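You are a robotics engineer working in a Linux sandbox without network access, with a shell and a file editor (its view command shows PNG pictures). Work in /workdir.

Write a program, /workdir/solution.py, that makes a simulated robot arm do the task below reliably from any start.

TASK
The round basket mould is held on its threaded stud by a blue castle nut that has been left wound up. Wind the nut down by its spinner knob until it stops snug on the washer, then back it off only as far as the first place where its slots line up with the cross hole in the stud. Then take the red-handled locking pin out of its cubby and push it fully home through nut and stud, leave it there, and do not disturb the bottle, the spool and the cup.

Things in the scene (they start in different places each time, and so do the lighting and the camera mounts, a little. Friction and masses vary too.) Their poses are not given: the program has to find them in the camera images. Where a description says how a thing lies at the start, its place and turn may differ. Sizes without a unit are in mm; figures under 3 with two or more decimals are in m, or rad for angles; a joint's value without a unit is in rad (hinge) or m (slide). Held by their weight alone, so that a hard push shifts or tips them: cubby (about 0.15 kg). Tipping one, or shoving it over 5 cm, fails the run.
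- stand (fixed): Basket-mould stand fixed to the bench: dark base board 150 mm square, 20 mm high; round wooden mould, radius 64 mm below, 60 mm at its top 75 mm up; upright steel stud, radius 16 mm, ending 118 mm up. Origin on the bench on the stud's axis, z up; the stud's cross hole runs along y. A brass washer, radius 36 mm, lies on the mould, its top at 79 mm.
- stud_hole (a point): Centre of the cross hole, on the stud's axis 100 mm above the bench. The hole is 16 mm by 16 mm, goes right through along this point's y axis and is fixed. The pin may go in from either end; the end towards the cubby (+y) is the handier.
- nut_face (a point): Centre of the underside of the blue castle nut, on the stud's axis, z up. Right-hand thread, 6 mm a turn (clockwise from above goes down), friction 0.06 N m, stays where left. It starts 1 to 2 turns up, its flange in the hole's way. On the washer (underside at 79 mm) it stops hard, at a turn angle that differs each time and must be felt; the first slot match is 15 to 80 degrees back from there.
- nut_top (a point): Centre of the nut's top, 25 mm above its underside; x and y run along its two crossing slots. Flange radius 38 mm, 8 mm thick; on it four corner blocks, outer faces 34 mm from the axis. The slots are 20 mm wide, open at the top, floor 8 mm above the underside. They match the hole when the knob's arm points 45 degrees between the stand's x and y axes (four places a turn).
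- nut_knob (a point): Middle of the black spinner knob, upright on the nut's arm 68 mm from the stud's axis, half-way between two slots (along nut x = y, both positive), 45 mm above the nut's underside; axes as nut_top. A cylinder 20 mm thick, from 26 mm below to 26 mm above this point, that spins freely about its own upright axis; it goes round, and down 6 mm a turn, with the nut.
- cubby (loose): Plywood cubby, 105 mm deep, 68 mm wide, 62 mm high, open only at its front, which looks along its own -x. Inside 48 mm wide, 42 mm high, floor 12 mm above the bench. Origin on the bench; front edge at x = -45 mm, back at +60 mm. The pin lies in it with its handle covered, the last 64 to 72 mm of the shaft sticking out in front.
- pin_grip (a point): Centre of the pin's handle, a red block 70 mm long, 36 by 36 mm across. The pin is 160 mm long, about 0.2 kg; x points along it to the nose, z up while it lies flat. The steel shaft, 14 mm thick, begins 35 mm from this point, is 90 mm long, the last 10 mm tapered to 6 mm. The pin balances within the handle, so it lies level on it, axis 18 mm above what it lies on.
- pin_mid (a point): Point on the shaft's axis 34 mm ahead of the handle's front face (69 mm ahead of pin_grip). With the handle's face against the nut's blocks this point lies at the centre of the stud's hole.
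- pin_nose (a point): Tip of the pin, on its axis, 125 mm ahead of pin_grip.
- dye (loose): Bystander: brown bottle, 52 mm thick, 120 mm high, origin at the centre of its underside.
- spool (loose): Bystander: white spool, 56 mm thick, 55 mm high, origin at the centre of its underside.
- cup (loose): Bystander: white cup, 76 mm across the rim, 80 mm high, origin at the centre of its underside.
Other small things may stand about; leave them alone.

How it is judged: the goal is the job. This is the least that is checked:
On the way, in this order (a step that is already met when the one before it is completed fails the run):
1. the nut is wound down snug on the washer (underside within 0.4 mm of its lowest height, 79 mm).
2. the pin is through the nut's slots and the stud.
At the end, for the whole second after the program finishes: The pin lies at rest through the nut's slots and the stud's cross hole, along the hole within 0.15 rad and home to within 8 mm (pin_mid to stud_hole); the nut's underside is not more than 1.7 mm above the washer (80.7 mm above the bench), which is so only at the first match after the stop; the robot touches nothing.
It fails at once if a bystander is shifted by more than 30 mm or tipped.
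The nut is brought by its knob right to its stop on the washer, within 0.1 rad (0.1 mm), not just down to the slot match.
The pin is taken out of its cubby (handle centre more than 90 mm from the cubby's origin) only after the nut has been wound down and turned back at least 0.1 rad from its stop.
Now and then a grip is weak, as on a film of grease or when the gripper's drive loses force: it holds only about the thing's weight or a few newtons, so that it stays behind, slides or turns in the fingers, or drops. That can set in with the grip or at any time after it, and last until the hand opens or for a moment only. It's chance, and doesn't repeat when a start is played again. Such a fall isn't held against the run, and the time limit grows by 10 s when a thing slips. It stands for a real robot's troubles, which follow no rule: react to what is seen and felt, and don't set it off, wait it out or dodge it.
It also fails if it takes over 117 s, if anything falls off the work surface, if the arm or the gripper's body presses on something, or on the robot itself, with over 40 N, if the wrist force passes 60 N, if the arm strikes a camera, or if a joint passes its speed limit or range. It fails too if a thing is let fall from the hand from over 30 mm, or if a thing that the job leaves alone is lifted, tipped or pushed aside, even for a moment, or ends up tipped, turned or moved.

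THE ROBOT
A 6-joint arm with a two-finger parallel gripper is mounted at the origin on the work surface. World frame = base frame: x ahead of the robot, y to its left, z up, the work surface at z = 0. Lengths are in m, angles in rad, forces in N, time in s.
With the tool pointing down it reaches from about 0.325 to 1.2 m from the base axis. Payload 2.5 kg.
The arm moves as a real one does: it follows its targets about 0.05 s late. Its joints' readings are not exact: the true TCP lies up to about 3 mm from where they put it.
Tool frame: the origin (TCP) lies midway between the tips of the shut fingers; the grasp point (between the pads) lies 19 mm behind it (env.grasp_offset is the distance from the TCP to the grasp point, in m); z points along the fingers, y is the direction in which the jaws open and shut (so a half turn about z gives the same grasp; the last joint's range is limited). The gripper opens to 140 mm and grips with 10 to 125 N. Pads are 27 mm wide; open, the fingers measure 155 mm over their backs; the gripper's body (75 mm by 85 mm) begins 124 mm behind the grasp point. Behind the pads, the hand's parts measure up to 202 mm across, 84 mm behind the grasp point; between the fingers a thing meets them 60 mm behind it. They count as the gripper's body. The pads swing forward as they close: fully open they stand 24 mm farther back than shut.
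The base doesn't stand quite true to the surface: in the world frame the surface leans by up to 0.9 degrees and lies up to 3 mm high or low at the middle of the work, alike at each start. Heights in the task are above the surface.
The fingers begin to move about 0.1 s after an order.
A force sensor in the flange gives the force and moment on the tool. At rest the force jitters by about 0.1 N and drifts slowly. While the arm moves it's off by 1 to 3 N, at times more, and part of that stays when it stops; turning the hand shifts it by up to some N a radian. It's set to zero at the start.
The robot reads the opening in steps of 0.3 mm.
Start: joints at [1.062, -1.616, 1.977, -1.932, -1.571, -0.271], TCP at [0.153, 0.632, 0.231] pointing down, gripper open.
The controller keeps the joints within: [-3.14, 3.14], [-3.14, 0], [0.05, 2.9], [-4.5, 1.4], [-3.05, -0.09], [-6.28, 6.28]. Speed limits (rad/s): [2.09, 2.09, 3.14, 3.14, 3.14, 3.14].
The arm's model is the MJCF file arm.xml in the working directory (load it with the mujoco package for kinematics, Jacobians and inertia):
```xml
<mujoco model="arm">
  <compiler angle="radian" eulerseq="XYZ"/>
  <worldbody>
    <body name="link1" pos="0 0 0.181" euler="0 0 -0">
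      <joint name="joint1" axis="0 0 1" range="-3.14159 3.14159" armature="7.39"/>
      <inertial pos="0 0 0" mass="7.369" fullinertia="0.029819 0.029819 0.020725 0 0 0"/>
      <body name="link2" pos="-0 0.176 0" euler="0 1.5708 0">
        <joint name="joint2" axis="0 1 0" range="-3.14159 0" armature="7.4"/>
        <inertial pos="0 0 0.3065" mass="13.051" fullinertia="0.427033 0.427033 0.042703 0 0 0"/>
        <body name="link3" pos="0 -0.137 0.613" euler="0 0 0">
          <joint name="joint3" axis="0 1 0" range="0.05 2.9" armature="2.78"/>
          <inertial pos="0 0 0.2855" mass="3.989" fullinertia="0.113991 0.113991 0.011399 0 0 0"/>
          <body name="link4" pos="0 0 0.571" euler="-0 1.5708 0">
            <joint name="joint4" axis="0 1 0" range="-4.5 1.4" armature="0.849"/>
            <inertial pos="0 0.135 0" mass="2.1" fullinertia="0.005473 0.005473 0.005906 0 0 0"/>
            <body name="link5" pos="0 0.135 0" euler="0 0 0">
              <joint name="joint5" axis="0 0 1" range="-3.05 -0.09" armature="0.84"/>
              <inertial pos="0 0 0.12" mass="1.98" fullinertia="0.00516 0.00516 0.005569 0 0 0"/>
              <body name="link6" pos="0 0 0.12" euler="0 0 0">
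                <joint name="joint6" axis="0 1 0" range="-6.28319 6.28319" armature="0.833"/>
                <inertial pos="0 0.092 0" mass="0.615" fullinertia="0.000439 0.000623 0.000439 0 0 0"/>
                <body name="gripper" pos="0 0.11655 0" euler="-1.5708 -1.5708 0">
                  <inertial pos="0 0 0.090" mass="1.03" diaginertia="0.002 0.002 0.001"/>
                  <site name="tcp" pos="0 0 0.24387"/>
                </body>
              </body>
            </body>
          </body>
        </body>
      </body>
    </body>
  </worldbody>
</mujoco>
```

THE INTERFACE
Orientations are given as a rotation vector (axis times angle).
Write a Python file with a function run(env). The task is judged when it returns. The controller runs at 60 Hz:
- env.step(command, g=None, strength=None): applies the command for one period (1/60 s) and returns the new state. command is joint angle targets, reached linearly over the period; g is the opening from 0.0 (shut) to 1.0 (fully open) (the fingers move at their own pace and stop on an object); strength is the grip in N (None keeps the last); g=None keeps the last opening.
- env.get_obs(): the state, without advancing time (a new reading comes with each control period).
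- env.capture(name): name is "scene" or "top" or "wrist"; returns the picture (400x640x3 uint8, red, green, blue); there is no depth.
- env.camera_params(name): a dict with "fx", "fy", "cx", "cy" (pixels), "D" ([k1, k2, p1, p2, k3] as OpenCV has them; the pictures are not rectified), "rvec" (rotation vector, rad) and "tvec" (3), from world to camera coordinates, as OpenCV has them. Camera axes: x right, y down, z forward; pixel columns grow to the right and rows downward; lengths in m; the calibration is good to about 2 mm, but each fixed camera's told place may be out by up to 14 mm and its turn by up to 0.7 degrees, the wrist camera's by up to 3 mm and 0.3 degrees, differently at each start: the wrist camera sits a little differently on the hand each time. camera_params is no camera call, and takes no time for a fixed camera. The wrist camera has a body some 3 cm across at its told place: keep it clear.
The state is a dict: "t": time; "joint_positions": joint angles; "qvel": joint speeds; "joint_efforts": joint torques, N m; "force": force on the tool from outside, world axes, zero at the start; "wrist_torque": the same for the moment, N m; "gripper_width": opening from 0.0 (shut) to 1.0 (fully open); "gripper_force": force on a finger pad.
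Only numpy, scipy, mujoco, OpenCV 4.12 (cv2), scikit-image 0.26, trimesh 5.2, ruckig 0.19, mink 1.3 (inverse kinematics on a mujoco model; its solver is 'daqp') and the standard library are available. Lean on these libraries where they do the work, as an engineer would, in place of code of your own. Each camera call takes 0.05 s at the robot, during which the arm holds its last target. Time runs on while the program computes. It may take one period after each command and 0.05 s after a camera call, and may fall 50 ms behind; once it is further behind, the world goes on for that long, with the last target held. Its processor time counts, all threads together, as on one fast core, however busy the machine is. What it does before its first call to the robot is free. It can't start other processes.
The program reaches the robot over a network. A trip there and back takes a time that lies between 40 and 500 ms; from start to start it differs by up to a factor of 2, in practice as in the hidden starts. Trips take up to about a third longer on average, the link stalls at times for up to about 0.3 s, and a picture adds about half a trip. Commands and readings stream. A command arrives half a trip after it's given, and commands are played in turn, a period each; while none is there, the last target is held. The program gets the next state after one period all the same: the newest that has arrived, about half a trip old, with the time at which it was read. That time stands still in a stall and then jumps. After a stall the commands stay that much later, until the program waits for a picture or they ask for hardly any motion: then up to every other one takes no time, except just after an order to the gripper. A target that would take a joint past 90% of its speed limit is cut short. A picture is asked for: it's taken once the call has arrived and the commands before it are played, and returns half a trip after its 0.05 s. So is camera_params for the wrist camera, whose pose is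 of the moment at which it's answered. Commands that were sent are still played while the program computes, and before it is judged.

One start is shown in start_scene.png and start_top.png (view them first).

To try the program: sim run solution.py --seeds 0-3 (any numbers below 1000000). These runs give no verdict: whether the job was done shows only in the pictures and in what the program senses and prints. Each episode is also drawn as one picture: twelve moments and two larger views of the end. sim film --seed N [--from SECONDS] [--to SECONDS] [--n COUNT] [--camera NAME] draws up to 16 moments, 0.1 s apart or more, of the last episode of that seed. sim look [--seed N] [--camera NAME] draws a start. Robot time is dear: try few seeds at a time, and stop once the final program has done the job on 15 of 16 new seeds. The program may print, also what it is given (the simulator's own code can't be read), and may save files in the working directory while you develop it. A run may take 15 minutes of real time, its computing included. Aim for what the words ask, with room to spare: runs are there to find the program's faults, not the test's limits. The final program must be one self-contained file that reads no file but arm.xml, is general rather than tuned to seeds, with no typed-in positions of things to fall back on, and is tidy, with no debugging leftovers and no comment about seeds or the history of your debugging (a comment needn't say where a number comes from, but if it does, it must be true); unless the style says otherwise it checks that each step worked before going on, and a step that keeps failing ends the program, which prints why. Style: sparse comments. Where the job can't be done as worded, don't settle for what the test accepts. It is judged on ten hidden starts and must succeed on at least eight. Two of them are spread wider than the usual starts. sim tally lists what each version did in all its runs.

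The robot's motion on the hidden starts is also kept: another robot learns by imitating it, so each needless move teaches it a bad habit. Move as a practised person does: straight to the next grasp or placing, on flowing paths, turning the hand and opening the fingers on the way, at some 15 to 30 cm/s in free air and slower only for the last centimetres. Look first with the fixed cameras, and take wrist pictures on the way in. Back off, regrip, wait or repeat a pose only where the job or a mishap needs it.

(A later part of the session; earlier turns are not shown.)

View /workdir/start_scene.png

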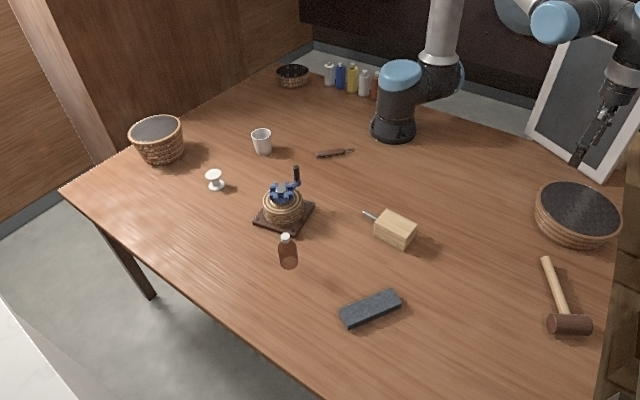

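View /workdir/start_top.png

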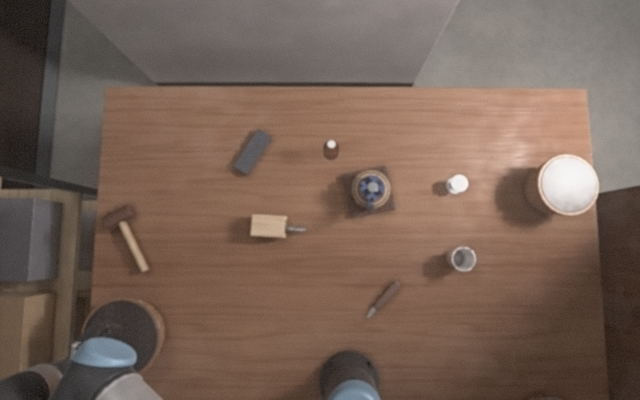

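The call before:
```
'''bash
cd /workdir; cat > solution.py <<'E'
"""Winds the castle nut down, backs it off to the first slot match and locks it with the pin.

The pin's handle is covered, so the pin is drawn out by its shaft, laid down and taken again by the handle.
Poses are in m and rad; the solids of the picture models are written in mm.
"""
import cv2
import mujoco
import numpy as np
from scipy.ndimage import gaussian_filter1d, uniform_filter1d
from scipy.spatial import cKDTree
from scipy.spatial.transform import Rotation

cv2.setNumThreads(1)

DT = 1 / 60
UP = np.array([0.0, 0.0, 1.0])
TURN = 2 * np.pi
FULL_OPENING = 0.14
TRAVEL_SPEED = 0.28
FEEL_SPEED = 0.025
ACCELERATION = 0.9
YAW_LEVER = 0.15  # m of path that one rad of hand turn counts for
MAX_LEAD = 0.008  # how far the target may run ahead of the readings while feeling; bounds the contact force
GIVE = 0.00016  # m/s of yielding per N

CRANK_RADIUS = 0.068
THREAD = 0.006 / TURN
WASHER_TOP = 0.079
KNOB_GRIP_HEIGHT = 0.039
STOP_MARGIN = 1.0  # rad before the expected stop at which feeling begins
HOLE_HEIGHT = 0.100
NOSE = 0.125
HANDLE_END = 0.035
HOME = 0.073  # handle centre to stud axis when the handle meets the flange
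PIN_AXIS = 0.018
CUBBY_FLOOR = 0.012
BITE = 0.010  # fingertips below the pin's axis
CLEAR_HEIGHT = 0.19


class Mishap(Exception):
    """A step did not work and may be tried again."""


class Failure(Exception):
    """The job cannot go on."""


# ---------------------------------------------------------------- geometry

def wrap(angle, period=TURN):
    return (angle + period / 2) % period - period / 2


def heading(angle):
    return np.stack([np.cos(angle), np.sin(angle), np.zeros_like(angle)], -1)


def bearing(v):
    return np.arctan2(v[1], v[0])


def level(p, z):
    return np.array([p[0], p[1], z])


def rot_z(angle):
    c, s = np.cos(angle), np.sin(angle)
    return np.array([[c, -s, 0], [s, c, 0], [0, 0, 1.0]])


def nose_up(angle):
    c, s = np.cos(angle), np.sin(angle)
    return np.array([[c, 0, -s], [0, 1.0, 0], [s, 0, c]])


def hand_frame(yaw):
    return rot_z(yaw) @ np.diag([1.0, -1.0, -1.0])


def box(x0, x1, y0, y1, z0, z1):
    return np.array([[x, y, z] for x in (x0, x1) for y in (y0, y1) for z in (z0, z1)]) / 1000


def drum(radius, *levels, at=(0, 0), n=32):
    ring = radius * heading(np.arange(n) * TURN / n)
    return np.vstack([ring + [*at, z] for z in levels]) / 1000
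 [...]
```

View /workdir/pics/a.png

```text
0.154 0.047 [ 0.488 -0.095  0.   ] [0.552 0.227 0.    4.785] 0.328 0.1
0.21 0.063 [ 0.701 -0.074  0.   ] [0.486 0.328 0.    4.685] 0.456 0.09
0.162 0.052 [ 0.605 -0.206  0.   ] [0.478 0.37  0.    4.865] 0.59 0.09
0.211 0.056 [ 0.605 -0.2    0.   ] [0.558 0.239 0.    4.258] 0.442 0.08
0.207 0.055 [ 0.68  -0.206  0.   ] [0.631 0.256 0.    4.743] 0.464 0.08
0.21 0.061 [ 0.662 -0.182  0.   ] [0.551 0.307 0.    4.552] 0.501 0.08
0.214 0.064 [ 0.533 -0.149  0.   ] [0.456 0.451 0.    5.44 ] 0.605 0.08
0.233 0.06 [ 0.524 -0.032  0.   ] [0.505 0.271 0.    4.325] 0.304 0.08
0.233 0.065 [ 0.716 -0.023  0.   ] [0.469 0.208 0.    4.499] 0.338 0.08
0.233 0.064 [ 0.47  -0.038  0.   ] [0.446 0.371 0.    5.173] 0.41 0.08
0.223 0.052 [ 0.545 -0.107  0.   ] [0.581 0.263 0.    4.207] 0.371 0.08
0.213 0.062 [ 0.521 -0.059  0.   ] [0.549 0.299 0.    4.393] 0.359 0.08
0.263 0.058 [ 0.446 -0.035  0.   ] [0.453 0.313 0.    4.956] 0.349 0.08
0.159 0.05 [ 0.62  -0.158  0.   ] [0.515 0.192 0.    4.387] 0.365 0.08
0.226 0.065 [ 0.518 -0.191  0.   ] [0.394 0.313 0.    4.832] 0.519 0.08
0.194 0.062 [ 0.551 -0.053  0.   ] [0.404 0.232 0.    4.57 ] 0.321 0.08
0.157 0.046 [ 0.434 -0.182  0.   ] [0.415 0.263 0.    5.023] 0.446 0.08
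0.217 0.06 [ 0.479 -0.092  0.   ] [0.404 0.23  0.    4.756] 0.33 0.09
0.203 0.035 [0.527 0.001 0.   ] [0.667 0.281 0.    5.033] 0.312 0.09
0.185 0.05 [ 0.611 -0.155  0.   ] [0.576 0.311 0.    4.408] 0.467 0.09
0.192 0.064 [ 0.533 -0.254  0.   ] [0.493 0.213 0.    4.371] 0.468 0.08
0.183 0.046 [ 0.479 -0.245  0.   ] [0.431 0.249 0.    5.147] 0.496 0.09
0.148 0.045 [ 0.68  -0.224  0.   ] [0.545 0.18  0.    4.802] 0.426 0.08
0.225 0.061 [ 0.5  -0.11  0.  ] [0.567 0.188 0.    4.758] 0.305 0.08
0.238 0.061 [ 0.47  -0.176  0.   ] [0.478 0.257 0.    5.031] 0.434 0.08
0.182 0.051 [ 0.536 -0.005  0.   ] [0.567 0.301 0.    4.616] 0.308 0.08
0.193 0.057 [ 0.575 -0.125  0.   ] [0.552 0.436 0.    4.799] 0.562 0.09
0.198 0.054 [ 0.536 -0.272  0.   ] [0.537 0.321 0.    5.019] 0.593 0.08
0.232 0.058 [ 0.581 -0.08   0.   ] [0.57  0.396 0.    5.031] 0.476 0.09
0.231 0.064 [ 0.659 -0.053  0.   ] [0.5   0.352 0.    4.78 ] 0.435 0.09
0.204 0.063 [ 0.464 -0.281  0.   ] [0.397 0.198 0.    4.634] 0.484 0.08
0.208 0.037 [ 0.5   -0.068  0.   ] [0.632 0.209 0.    4.924] 0.307 0.08
0.234 0.062 [ 0.521 -0.092  0.   ] [0.494 0.21  0.    4.358] 0.304 0.08
0.224 0.051 [ 0.578 -0.191  0.   ] [0.464 0.37  0.    4.468] 0.573 0.09
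0.146 0.061 [ 0.602 -0.071  0.   ] [0.463 0.395 0.    4.306] 0.486 0.09
0.215 0.05 [ 0.554 -0.23   0.   ] [0.464 0.307 0.    4.174] 0.545 0.09
0.221 0.052 [ 0.629 -0.077  0.   ] [0.584 0.27  0.    4.501] 0.35 0.09
0.23 0.058 [ 0.578 -0.245  0.   ] [0.449 0.293 0.    4.782] 0.553 0.09
0.134 0.038 [ 0.59  -0.014  0.   ] [0.474 0.235 0.    4.348] 0.275 0.09
0.171 0.048 [ 0.65  -0.194  0.   ] [0.41  0.376 0.    4.331] 0.618 0.09
0.257 0.065 [ 0.668 -0.038  0.   ] [0.594 0.272 0.    4.768] 0.318 0.09
0.231 0.057 [ 0.443 -0.05   0.   ] [0.543 0.353 0.    4.889] 0.415 0.09
0.198 0.057 [ 0.536 -0.044  0.   ] [0.564 0.329 0.    4.934] 0.374 0.09
0.22 0.062 [ 0.587 -0.104  0.   ] [0.415 0.314 0.    4.585] 0.452 0.09
0.229 0.061 [ 0.65  -0.188  0.   ] [0.522 0.255 0.    4.692] 0.461 0.09
0.269 0.061 [ 0.491 -0.041  0.   ] [0.571 0.237 0.    4.658] 0.289 0.09
0.131 0.042 [ 0.509 -0.044  0.   ] [0.474 0.273 0.    4.79 ] 0.319 0.09
0.253 0.067 [ 0.485 -0.008  0.   ] [0.41  0.256 0.    4.455] 0.274 0.09
```

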